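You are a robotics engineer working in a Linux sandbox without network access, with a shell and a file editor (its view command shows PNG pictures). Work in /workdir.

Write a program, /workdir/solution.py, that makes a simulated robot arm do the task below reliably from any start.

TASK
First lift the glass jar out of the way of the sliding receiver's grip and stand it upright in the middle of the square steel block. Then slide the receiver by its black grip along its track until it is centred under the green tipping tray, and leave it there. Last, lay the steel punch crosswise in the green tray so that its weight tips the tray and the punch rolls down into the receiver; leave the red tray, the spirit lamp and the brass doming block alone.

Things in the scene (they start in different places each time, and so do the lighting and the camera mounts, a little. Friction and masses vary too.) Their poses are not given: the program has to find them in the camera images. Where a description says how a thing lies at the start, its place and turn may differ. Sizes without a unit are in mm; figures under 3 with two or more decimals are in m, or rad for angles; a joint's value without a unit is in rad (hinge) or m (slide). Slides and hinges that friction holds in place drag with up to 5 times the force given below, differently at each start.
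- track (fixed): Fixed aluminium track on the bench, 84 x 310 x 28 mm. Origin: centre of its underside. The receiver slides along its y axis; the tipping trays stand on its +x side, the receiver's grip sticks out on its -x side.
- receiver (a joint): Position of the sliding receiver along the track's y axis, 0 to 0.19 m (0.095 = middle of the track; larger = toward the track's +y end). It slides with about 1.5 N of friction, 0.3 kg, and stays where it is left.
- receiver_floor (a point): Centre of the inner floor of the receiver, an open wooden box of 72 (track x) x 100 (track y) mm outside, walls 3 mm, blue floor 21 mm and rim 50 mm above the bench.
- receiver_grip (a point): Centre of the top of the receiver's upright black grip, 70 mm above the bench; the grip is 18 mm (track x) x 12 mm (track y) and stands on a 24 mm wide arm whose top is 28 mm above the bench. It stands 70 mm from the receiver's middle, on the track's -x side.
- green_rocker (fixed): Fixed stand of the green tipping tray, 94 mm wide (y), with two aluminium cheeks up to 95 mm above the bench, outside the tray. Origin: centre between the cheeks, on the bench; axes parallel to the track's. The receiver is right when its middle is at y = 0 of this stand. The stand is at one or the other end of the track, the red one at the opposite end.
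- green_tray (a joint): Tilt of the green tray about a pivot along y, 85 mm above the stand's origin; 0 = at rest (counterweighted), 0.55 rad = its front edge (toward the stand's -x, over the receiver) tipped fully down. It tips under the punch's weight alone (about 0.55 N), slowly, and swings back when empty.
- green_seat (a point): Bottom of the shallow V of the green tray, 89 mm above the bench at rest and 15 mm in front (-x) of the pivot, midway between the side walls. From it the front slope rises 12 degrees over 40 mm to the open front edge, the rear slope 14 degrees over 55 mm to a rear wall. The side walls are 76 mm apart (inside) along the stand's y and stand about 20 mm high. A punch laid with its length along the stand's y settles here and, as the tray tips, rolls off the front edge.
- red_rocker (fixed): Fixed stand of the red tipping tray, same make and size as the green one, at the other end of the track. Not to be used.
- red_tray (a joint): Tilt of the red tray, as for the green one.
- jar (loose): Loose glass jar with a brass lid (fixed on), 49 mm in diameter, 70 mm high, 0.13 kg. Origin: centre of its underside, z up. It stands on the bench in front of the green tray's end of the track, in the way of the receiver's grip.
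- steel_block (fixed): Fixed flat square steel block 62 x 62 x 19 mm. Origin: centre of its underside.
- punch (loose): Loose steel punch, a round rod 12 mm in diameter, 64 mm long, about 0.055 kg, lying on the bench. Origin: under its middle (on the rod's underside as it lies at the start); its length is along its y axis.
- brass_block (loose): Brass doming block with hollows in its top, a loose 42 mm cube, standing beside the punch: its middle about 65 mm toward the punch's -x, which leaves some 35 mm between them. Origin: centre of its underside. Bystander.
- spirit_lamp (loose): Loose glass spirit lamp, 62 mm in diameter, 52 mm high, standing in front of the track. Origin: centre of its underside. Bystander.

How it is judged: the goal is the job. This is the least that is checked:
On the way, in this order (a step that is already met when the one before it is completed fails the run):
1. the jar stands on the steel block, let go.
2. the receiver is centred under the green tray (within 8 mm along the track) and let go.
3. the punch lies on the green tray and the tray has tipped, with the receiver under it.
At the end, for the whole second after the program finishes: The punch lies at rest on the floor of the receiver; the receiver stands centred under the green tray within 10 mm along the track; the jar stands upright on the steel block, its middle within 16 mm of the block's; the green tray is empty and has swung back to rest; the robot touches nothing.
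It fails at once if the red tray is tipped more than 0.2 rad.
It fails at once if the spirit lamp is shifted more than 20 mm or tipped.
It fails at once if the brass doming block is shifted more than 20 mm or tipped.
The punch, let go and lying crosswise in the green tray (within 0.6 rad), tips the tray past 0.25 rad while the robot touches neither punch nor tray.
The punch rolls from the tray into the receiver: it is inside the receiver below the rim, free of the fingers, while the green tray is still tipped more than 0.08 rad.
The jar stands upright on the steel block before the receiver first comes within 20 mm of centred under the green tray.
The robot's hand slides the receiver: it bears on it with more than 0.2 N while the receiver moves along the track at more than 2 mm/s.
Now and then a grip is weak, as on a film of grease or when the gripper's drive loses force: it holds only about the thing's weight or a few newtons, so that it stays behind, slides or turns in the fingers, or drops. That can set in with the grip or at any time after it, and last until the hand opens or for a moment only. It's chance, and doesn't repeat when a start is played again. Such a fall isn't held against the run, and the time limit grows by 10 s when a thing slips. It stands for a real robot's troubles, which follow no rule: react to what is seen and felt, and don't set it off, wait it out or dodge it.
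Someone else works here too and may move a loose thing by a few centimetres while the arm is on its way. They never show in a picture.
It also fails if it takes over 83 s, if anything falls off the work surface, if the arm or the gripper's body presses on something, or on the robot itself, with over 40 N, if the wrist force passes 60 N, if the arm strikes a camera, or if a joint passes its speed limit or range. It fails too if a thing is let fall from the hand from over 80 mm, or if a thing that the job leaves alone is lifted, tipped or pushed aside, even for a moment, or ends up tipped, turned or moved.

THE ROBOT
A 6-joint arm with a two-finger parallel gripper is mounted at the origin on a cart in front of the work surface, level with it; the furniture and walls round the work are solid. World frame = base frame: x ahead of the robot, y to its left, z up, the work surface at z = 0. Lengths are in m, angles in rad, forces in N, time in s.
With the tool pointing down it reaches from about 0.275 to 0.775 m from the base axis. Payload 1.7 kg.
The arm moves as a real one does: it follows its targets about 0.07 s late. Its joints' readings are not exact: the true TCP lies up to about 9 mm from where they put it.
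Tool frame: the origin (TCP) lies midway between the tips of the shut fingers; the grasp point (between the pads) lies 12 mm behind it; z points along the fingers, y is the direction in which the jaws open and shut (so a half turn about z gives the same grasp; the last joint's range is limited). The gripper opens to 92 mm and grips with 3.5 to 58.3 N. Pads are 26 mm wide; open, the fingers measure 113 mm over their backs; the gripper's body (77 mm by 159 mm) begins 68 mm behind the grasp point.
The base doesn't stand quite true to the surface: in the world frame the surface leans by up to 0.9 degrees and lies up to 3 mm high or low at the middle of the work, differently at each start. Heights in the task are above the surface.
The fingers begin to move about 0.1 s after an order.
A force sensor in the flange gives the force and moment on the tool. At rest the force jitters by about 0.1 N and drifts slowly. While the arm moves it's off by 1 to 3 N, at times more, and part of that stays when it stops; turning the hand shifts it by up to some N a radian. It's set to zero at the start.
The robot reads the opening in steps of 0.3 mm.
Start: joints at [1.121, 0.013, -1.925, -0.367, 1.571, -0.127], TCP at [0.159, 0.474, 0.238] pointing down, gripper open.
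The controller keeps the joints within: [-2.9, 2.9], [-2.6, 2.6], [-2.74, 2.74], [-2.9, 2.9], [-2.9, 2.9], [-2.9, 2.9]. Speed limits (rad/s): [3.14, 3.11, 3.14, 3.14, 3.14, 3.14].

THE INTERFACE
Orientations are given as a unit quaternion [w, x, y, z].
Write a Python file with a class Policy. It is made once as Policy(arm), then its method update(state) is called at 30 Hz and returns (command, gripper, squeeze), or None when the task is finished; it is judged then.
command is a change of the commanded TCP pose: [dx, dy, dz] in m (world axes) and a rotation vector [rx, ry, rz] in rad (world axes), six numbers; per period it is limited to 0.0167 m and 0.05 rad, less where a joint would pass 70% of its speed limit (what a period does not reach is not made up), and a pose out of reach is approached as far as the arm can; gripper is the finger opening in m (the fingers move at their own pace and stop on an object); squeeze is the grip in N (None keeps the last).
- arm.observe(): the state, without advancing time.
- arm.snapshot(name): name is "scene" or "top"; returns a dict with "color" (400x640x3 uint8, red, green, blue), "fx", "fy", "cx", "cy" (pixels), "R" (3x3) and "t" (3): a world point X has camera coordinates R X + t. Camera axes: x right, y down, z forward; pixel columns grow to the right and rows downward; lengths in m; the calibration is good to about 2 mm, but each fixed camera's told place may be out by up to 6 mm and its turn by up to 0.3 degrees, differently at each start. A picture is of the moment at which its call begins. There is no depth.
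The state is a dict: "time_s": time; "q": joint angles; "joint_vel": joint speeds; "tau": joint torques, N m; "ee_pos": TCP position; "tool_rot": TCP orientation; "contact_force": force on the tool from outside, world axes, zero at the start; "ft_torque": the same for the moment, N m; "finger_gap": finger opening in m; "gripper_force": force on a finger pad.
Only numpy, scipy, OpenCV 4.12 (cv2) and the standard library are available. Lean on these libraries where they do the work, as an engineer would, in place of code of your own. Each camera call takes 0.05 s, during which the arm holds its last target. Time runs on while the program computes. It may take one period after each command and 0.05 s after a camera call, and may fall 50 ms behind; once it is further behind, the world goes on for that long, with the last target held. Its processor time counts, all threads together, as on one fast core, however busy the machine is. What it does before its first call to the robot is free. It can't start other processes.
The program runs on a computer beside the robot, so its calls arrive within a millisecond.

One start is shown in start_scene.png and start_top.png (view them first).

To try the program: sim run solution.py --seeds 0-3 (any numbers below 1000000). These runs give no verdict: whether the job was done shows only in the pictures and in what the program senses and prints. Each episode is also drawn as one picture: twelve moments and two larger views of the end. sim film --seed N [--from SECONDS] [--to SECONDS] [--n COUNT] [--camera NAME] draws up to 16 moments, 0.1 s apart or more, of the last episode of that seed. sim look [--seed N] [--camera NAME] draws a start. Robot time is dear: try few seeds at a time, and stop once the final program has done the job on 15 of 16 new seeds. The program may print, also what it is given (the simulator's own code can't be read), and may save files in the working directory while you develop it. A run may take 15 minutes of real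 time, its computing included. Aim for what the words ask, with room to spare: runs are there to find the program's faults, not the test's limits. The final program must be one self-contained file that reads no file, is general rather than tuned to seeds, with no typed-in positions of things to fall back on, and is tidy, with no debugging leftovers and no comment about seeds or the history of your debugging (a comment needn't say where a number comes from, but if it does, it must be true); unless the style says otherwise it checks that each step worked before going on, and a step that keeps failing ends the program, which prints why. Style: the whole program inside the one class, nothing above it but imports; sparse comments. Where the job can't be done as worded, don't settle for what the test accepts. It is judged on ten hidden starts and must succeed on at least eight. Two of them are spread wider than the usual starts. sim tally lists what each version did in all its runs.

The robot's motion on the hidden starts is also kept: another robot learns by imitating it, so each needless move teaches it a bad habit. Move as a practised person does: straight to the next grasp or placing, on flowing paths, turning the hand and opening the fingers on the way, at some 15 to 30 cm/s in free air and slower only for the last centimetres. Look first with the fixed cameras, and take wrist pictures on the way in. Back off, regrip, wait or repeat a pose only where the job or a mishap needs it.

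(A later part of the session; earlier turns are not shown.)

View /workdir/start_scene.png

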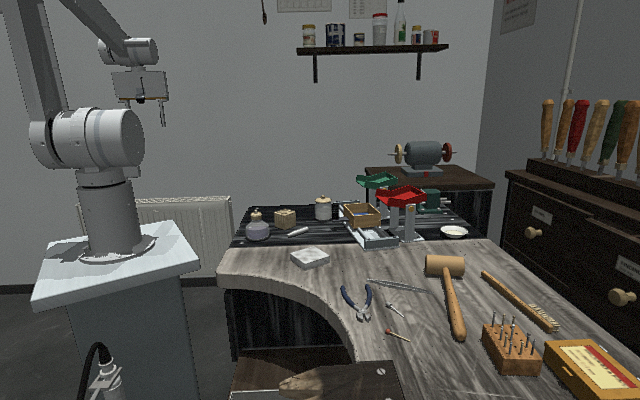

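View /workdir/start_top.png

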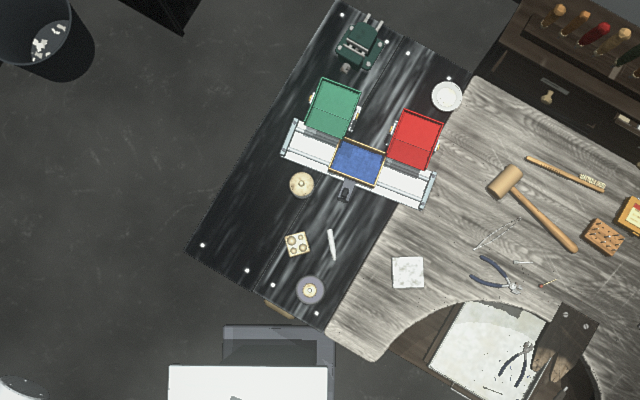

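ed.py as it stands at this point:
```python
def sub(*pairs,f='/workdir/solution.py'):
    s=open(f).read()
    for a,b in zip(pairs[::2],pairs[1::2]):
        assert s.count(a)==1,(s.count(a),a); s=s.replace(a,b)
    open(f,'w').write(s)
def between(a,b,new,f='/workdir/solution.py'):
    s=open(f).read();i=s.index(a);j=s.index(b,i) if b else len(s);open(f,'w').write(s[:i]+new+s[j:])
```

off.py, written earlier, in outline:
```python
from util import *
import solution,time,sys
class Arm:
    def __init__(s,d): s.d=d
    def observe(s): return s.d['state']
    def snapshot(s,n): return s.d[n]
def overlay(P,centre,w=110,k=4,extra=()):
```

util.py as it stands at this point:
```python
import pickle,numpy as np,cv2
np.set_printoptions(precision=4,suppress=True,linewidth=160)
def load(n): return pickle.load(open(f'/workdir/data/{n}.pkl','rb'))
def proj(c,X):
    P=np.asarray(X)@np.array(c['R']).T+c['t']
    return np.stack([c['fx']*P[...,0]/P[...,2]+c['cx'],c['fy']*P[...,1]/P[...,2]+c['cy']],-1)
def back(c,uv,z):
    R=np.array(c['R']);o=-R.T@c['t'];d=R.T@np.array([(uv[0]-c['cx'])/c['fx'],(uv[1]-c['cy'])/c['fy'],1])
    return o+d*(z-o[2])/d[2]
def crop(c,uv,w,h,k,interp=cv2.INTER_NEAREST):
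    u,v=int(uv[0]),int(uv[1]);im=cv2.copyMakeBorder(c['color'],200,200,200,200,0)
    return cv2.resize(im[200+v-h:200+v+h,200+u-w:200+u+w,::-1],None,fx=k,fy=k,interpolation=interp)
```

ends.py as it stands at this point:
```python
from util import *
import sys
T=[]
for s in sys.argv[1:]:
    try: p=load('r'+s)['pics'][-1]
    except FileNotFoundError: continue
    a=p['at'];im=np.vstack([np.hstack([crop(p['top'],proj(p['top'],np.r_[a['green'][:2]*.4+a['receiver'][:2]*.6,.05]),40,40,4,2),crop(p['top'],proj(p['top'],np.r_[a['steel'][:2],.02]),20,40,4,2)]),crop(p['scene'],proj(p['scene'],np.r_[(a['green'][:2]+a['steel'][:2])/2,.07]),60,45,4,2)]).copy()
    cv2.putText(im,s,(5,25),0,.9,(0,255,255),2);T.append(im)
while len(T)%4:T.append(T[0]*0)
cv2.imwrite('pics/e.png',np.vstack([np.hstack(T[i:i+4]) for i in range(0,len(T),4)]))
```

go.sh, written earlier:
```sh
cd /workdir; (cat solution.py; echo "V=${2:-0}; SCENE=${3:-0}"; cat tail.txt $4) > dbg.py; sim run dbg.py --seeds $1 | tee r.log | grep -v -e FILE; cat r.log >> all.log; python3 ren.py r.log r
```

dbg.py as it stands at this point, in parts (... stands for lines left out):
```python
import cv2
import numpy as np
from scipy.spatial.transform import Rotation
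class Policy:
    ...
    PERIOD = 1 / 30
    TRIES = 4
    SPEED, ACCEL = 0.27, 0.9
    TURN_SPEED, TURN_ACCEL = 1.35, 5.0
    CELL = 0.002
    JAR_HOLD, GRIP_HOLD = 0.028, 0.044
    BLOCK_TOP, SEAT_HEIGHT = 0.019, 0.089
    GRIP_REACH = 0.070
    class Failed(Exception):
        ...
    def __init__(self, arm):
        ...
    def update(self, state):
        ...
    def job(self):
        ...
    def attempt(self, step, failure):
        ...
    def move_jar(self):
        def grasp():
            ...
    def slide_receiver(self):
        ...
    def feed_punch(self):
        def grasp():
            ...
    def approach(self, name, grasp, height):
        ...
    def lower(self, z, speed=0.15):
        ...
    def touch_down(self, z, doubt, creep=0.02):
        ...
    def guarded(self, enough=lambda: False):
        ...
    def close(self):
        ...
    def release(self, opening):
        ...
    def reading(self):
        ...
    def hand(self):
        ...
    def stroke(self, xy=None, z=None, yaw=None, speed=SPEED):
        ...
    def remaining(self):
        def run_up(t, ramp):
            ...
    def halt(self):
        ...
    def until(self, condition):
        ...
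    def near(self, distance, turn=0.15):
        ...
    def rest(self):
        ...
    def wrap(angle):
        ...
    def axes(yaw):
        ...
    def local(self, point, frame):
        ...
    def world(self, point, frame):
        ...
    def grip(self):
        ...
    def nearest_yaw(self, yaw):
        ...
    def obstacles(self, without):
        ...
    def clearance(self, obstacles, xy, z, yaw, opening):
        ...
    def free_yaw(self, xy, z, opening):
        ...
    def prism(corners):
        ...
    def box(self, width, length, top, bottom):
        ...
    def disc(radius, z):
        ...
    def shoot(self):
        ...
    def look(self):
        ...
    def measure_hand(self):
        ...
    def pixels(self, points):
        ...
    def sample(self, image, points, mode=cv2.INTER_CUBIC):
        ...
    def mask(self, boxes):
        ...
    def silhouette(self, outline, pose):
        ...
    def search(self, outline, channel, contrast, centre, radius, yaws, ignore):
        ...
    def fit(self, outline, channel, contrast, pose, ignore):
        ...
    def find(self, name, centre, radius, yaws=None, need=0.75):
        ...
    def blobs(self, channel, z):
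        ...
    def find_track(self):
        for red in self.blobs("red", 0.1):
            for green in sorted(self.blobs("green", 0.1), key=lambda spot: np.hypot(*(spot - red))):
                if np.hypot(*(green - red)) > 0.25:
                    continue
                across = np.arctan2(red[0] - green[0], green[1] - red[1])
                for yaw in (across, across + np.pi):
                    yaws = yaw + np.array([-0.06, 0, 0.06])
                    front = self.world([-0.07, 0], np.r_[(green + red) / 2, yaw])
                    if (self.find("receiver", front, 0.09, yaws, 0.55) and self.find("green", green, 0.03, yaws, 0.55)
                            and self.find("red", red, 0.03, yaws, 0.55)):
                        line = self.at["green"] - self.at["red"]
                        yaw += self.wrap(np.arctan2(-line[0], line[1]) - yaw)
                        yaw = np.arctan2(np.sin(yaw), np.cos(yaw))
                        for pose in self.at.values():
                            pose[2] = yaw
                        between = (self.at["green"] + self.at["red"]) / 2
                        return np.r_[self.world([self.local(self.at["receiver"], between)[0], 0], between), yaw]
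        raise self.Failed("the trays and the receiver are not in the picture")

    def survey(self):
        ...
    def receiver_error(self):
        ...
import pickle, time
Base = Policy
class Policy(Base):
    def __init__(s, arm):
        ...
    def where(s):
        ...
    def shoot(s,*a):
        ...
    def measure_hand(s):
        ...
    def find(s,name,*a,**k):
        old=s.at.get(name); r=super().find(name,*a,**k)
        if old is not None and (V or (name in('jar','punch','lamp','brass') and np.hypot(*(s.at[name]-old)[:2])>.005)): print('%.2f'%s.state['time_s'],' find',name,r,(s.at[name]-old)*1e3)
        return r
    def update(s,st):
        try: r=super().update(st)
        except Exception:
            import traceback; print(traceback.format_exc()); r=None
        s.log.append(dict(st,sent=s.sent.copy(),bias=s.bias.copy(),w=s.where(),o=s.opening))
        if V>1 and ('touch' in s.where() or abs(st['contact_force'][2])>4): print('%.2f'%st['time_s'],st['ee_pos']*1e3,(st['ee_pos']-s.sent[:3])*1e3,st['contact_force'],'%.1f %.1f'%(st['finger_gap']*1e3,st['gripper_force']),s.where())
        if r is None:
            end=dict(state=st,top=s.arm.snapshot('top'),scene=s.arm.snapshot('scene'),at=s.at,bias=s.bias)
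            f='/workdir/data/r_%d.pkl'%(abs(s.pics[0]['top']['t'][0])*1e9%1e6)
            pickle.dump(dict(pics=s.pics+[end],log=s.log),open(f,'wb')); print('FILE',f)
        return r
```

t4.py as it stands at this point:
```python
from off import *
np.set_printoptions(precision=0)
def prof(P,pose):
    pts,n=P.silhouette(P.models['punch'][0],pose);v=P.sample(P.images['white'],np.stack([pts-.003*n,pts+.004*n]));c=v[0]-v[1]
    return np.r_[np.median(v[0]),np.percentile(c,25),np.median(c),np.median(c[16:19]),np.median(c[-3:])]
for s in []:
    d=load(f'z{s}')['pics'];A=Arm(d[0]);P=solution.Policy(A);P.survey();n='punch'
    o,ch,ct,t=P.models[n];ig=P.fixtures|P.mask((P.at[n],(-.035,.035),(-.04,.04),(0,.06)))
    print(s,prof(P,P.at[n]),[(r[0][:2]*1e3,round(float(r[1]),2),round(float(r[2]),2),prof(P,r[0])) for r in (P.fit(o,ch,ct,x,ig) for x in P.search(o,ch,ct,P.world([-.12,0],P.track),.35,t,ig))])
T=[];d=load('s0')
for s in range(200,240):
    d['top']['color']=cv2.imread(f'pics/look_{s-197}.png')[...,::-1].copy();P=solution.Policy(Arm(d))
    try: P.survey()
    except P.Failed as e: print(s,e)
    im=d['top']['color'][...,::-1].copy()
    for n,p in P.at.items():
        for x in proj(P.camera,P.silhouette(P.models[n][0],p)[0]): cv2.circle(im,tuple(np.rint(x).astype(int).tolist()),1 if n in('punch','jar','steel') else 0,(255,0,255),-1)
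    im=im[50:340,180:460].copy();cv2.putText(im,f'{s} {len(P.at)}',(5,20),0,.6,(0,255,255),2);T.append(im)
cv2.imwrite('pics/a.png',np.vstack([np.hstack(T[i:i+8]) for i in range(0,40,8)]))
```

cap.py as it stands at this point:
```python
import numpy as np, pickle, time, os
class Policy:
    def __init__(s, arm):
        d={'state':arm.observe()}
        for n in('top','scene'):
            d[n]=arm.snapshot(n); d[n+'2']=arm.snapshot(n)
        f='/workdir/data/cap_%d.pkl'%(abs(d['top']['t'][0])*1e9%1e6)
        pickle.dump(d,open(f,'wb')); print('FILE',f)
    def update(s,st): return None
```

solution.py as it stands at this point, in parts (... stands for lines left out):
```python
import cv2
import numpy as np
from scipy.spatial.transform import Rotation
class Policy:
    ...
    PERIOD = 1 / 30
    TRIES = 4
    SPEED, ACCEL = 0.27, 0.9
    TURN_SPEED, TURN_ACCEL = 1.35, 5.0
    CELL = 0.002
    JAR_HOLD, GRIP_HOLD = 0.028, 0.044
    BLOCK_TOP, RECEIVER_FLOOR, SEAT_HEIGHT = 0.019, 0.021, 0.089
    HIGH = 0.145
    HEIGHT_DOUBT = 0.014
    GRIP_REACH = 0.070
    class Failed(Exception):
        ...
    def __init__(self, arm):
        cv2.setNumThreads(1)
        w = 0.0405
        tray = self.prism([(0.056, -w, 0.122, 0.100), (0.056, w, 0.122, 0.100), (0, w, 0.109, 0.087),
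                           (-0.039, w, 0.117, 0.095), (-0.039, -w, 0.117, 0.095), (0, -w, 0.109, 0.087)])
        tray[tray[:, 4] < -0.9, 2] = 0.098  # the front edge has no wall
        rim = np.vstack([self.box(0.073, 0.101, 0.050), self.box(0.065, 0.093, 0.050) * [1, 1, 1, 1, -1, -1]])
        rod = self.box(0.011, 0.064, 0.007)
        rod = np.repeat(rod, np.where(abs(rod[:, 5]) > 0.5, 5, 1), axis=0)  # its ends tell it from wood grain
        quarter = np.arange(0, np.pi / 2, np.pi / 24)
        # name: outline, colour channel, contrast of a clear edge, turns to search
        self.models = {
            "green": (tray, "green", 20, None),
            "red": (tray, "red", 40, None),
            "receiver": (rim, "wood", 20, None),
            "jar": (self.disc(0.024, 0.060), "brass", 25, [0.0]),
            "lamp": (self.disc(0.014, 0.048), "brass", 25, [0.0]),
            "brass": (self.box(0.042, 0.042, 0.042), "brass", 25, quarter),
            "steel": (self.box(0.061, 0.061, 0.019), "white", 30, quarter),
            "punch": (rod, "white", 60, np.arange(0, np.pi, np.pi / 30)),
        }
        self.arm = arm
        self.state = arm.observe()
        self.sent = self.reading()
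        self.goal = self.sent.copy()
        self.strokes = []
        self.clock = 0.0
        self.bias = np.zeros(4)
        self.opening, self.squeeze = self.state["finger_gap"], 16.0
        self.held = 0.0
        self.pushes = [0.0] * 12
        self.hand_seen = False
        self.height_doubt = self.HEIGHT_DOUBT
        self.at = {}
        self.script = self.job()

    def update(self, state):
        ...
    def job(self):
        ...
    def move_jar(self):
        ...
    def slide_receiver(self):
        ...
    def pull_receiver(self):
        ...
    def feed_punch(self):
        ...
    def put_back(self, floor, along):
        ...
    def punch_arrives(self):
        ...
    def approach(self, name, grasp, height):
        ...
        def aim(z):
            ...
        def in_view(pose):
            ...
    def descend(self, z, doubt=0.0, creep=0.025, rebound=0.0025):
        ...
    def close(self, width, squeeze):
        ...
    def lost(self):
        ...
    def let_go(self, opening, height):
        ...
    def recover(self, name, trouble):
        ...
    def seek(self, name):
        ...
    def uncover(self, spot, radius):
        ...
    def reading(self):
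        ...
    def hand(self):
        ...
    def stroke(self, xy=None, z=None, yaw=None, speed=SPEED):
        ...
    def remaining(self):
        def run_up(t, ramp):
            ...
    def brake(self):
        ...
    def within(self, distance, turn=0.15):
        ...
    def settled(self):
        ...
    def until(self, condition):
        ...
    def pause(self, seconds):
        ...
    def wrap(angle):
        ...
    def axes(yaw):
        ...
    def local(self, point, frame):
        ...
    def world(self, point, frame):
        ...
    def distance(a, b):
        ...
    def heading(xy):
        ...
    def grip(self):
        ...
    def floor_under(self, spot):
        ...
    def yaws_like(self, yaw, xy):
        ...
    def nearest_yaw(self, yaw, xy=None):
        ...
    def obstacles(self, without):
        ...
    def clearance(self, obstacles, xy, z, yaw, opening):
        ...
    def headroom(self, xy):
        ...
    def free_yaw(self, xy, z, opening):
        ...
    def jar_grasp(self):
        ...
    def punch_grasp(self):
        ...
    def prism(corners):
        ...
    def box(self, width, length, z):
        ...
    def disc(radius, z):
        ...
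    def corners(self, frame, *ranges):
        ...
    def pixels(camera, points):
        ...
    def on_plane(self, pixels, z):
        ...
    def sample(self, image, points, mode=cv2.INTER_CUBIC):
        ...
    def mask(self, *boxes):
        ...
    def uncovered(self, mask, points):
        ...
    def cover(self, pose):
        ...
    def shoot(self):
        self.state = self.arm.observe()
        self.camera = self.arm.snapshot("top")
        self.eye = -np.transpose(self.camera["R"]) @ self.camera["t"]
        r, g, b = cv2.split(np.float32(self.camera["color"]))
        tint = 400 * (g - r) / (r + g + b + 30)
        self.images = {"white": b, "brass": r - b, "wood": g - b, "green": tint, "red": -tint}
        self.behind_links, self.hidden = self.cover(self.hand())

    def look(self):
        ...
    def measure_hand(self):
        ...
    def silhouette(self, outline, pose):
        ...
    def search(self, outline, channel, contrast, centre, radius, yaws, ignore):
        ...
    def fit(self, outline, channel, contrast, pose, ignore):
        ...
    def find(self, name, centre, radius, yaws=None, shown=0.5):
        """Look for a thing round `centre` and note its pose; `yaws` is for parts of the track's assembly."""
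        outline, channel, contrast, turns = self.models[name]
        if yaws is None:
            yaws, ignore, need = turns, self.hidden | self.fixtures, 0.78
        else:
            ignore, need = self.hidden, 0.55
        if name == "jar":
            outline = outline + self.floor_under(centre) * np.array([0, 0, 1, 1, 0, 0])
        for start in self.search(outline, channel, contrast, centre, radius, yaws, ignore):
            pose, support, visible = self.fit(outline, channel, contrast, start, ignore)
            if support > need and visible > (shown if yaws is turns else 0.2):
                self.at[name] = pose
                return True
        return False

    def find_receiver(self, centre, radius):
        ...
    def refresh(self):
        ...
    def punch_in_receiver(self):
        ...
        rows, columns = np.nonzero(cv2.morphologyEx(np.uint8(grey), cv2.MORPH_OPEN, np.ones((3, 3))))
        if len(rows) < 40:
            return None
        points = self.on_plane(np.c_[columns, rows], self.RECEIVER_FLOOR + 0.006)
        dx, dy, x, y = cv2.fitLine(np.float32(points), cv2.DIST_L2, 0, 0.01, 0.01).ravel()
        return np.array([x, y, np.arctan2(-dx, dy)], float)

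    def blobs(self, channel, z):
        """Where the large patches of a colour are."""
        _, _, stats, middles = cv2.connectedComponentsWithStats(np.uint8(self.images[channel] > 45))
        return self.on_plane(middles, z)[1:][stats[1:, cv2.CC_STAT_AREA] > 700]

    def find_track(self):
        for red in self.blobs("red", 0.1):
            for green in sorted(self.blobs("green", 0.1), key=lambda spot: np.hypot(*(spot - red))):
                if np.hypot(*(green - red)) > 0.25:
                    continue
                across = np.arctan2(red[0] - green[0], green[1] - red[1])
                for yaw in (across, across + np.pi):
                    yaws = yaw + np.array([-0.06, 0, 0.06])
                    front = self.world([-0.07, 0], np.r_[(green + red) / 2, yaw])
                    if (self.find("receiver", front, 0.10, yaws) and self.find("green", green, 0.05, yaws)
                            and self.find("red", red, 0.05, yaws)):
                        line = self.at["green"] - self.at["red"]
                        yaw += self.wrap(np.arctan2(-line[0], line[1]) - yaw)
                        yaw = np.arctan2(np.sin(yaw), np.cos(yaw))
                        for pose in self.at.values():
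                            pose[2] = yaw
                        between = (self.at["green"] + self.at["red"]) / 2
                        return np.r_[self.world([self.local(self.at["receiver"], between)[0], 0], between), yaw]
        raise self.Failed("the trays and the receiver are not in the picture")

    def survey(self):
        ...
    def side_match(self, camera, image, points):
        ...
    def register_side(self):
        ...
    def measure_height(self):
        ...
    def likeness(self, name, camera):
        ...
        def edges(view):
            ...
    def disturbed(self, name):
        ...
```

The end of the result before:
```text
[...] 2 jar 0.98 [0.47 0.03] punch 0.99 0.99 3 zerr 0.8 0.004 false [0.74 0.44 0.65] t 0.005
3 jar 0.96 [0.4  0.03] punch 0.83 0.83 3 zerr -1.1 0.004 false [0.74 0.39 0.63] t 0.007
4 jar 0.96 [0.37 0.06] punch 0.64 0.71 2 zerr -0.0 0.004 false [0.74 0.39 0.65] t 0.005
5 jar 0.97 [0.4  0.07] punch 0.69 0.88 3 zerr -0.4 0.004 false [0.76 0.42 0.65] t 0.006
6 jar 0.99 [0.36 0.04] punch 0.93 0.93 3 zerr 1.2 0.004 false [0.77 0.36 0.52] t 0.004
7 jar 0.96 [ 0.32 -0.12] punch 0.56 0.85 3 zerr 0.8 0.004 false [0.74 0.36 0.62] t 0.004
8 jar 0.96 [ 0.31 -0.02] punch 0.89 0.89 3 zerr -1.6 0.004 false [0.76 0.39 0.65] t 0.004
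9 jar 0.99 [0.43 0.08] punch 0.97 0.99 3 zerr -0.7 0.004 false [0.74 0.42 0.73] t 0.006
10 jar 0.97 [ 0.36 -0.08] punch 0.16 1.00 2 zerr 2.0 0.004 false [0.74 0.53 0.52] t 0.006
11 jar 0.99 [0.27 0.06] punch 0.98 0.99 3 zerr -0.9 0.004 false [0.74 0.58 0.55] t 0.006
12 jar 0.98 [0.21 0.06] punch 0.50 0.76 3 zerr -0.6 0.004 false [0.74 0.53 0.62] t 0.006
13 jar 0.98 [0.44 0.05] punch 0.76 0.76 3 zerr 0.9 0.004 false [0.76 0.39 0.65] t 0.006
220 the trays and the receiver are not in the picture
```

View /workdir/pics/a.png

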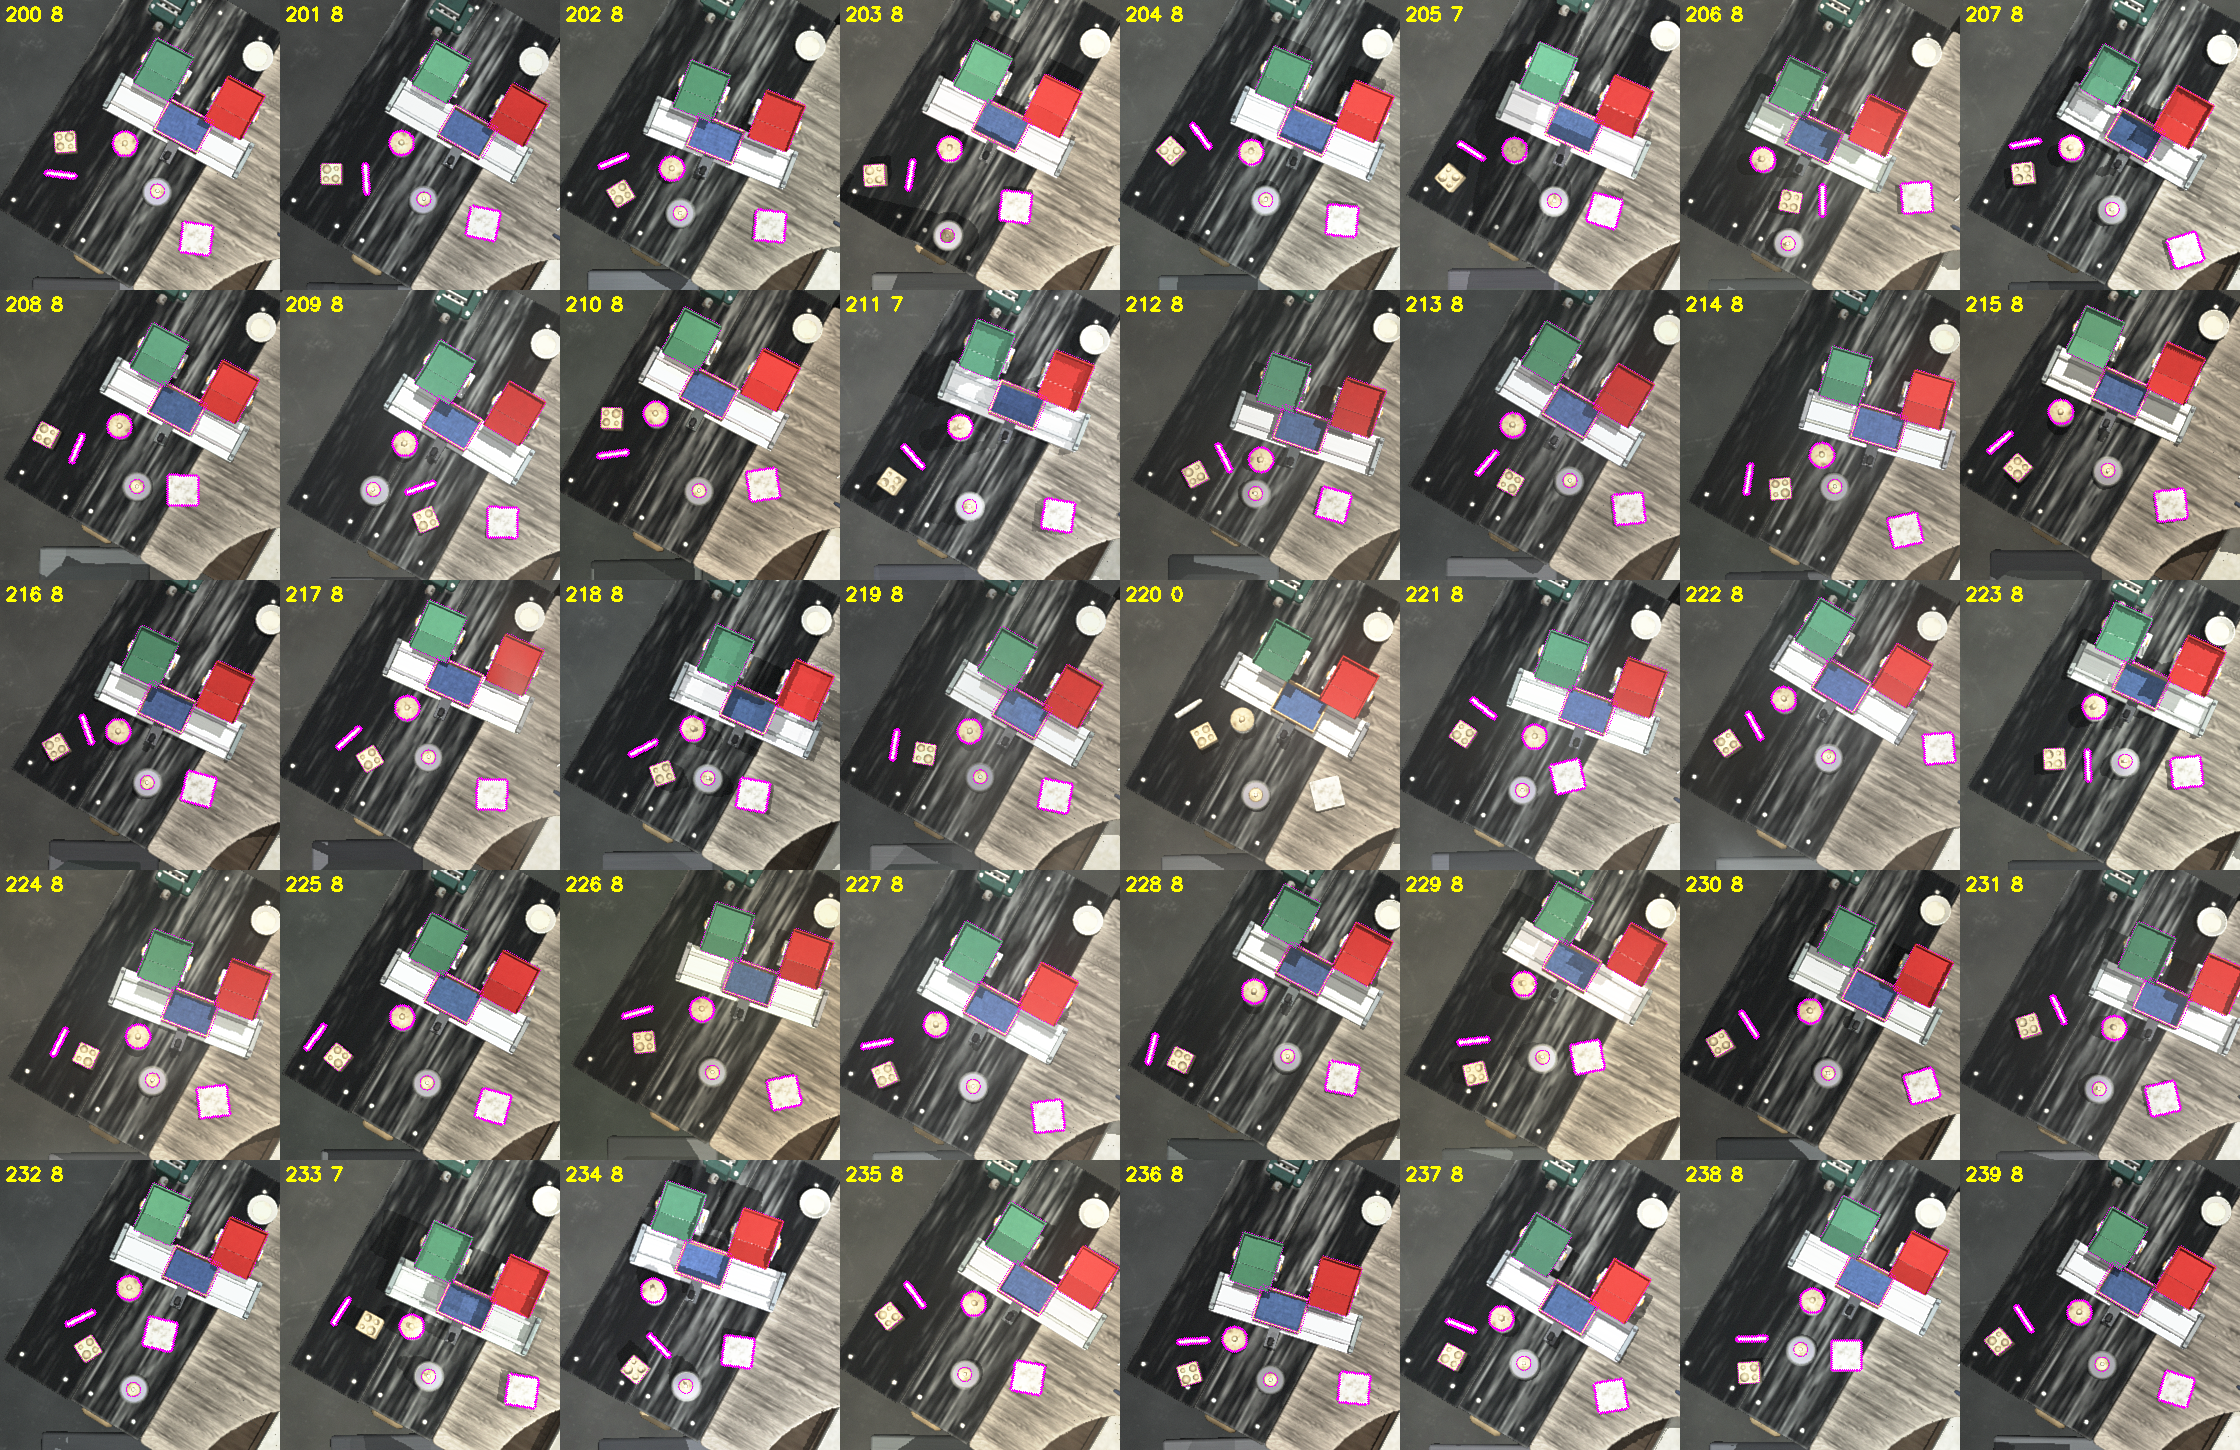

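```bash
cd /workdir; python3 - <<'E'
from ed import *
sub('0.042, 0.042, 0.042), "brass", 25','0.042, 0.042, 0.042), "bright", 50','{"white": b,','{"white": b, "bright": r,',
'''        _, _, stats, middles = cv2.connectedComponentsWithStats(np.uint8(self.images[channel] > 45))
        return self.on_plane(middles, z)[1:][stats[1:, cv2.CC_STAT_AREA] > 700]
''','''        image = cv2.blur(self.images[channel], (3, 3))
        _, _, stats, middles = cv2.connectedComponentsWithStats(np.uint8(image > np.median(image[::4, ::4]) + level))
        return self.on_plane(middles, 0.1)[1:][stats[1:, cv2.CC_STAT_AREA] > 700]
''','def blobs(self, channel, z)','def blobs(self, channel, level)','patches of a colour are.',"patches of a colour are, at the trays' height.",'blobs("red", 0.1)','blobs("red", 75)','blobs("green", 0.1)','blobs("green", 30)',
'np.array([-0.06, 0, 0.06])','np.linspace(-0.3, 0.3, 9)','green, 0.05, yaws','green, 0.06, yaws','red, 0.05, yaws','red, 0.03, yaws','self.fixtures, 0.78','self.fixtures, 0.8','shown=0.5','shown=0.45')
E
cat > t5.py <<'E'
from off import *
d=load('s0');sup={}
for s in range(200,240):
    im=cv2.imread(f'pics/look_{s-197}.png')[...,::-1];ref=None
    for k,g in enumerate([1,.6,1.2,(1.06,1,.88),(.9,1,1.08),'m']):
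        d['top']['color']=im[:,::-1].copy() if g=='m' else np.clip(im*np.array(g,float),0,255).astype('u1');P=solution.Policy(Arm(d));t=time.process_time()
        try: P.survey()
        except P.Failed as e: print(s,g,e);continue
        if k==0:
            ref=P.at;sup.setdefault('t',[]).append(-time.process_time()+t)
            for n,p in P.at.items(): sup.setdefault(n,[]).append(P.fit(*P.models[n][:3],p,P.hidden)[1])
        def px(p,m=False):
            u=proj(P.camera,np.r_[p[:2],.04]);return [639-u[0],u[1]] if m else u
        bad=[n for n in P.models if n not in P.at or P.distance(px(P.at[n],g=='m'),px(ref[n]))>(3 if g=='m' else 1)]
        if bad: print(s,g,bad)
print({n:round(float(min(v)),2) for n,v in sup.items()})
E
OMP_NUM_THREADS=1 python3 t5.py
```

```bash
cd /workdir; python3 - <<'E'
from ed import *
sub('''    def update(s,st):''','''    def likeness(s,n,c):
        r=super().likeness(n,c); s.notes.append('like %.2f'%r); return r
    def descend(s,z,*a,**k):
        r=yield from super().descend(z,*a,**k)
        s.notes.append('z%d:%s'%(z*1e3,'touch %.1f'%((s.hand()[2]-z)*1e3) if r else '-')); return r
    def update(s,st):''','s.log=[];','s.log=[]; s.notes=[];','''        if r is None:
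''','''        if r is None:
            print(', '.join(s.notes),'| jar',(s.at['jar']-s.at['steel'])[:2]*1e3,'recv %.1f'%(s.local(s.at['receiver'],s.at['green'])[1]*1e3))
''',"and np.hypot(*(s.at[name]-old)[:2])>.005","and .1>np.hypot(*(s.at[name]-old)[:2])>.003",f='tail.txt')
E
cat > sp.py <<'E'
from util import *
import sys
ims=[]
for s in sys.argv[1:]:
    L=load('r'+s)['log'];t=np.array([l['time_s'] for l in L]);p=np.array([l['ee_pos'] for l in L]);v=np.r_[0,np.linalg.norm(np.diff(p,axis=0),axis=1)/np.diff(t)]
    im=np.full((340,1800,3),255,'u1');k=1780/max(20,t[-1])
    for x in range(int(t[-1])+1): cv2.line(im,(int(x*k),0),(int(x*k),340),(220,)*3);cv2.putText(im,str(x),(int(x*k),335),0,.4,0)
    for y in range(4): cv2.line(im,(0,320-y*80),(1800,320-y*80),(220,)*3)
    for y,c in((v,(0,0,255)),(p[:,2],(255,0,0)),(np.array([l['finger_gap'] for l in L]),(0,160,0))): cv2.polylines(im,[np.int32(np.c_[t*k,320-y*800])],0,c,1,16)
    ims.append(im)
cv2.imwrite('pics/s.png',np.vstack(ims))
E
bash go.sh 209-212; python3 ends.py 209 210 211 212; python3 sp.py 209 210 212
```

View /workdir/pics/e.png

View /workdir/pics/s.png

```text
204 1.2 the trays and the receiver are not in the picture
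205 1.2 ['receiver', 'lamp', 'brass']
207 1 ['brass']
207 0.6 ['brass']
207 1.2 ['brass']
207 (1.06, 1, 0.88) ['brass']
207 (0.9, 1, 1.08) ['brass']
207 m ['brass']
208 1.2 the trays and the receiver are not in the picture
211 1 ['brass']
211 0.6 the trays and the receiver are not in the picture
211 1.2 the trays and the receiver are not in the picture
211 (1.06, 1, 0.88) ['brass']
211 (0.9, 1, 1.08) ['brass']
211 m ['brass']
223 1.2 ['receiver']
233 1 ['brass']
233 0.6 ['brass']
233 1.2 ['lamp', 'brass']
233 (1.06, 1, 0.88) ['brass']
233 (0.9, 1, 1.08) ['brass']
233 m ['brass']
234 1.2 the jar is not in the picture
{'t': -1.27, 'receiver': 0.56, 'green': 0.78, 'red': 0.84, 'jar': 0.94, 'steel': 0.97, 'lamp': 1.0, 'brass': 0.95, 'punch': 0.85}
```

```text
seed 209: ran (18.94 s, 0.41 s of it while the program computed)
  peaks (forces smoothed over 0.04 s; joint_speed as a share of its limit): {'wrist_N': 18.77, 'joint_speed': 0.42}
  printed:
    Done: jar on the block, receiver under the green tray, punch in the receiver.
    like 0.98, z28:-, z47:touch 2.6, z44:-, like 0.97, z0:touch 0.3, z96:- | jar [-2.3 -2.4] recv -2.6
seed 210: ran (19.12 s, 0.32 s of it while the program computed)
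  peaks (forces smoothed over 0.04 s; joint_speed as a share of its limit): {'wrist_N': 15.46, 'joint_speed': 0.5}
  printed:
    Done: jar on the block, receiver under the green tray, punch in the receiver.
    like 0.98, z28:-, z47:touch 1.5, z44:-, like 0.94, z0:touch -1.4, z96:- | jar [-3.7 -1.7] recv -3.2
seed 211: ran (18.95 s, 0.48 s of it while the program computed)
  peaks (forces smoothed over 0.04 s; joint_speed as a share of its limit): {'wrist_N': 14.92, 'joint_speed': 0.4}
  printed:
    Done: jar on the block, receiver under the green tray, punch in the receiver.
    like 0.99, z28:-, z47:touch -0.4, z44:-, like 0.99, z0:touch 1.6, z96:- | jar [-2.9 -0.8] recv -0.3
seed 212: ran (18.5 s, 0.32 s of it while the program computed)
  peaks (forces smoothed over 0.04 s; joint_speed as a share of its limit): {'wrist_N': 29.52, 'joint_speed': 0.45}
  printed:
    Done: jar on the block, receiver under the green tray, punch in the receiver.
    like 0.98, z28:-, z47:touch -0.4, z44:-, like 0.87, z0:touch -1.8, z96:- | jar [-2.7 -5. ] recv -2.0
seed 209 drawn, picture: /workdir/pics/film_35_209.png
seed 210 drawn, picture: /workdir/pics/film_35_210.png
seed 211 drawn, picture: /workdir/pics/film_35_211.png
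seed 212 drawn, picture: /workdir/pics/film_35_212.png
4 run
```

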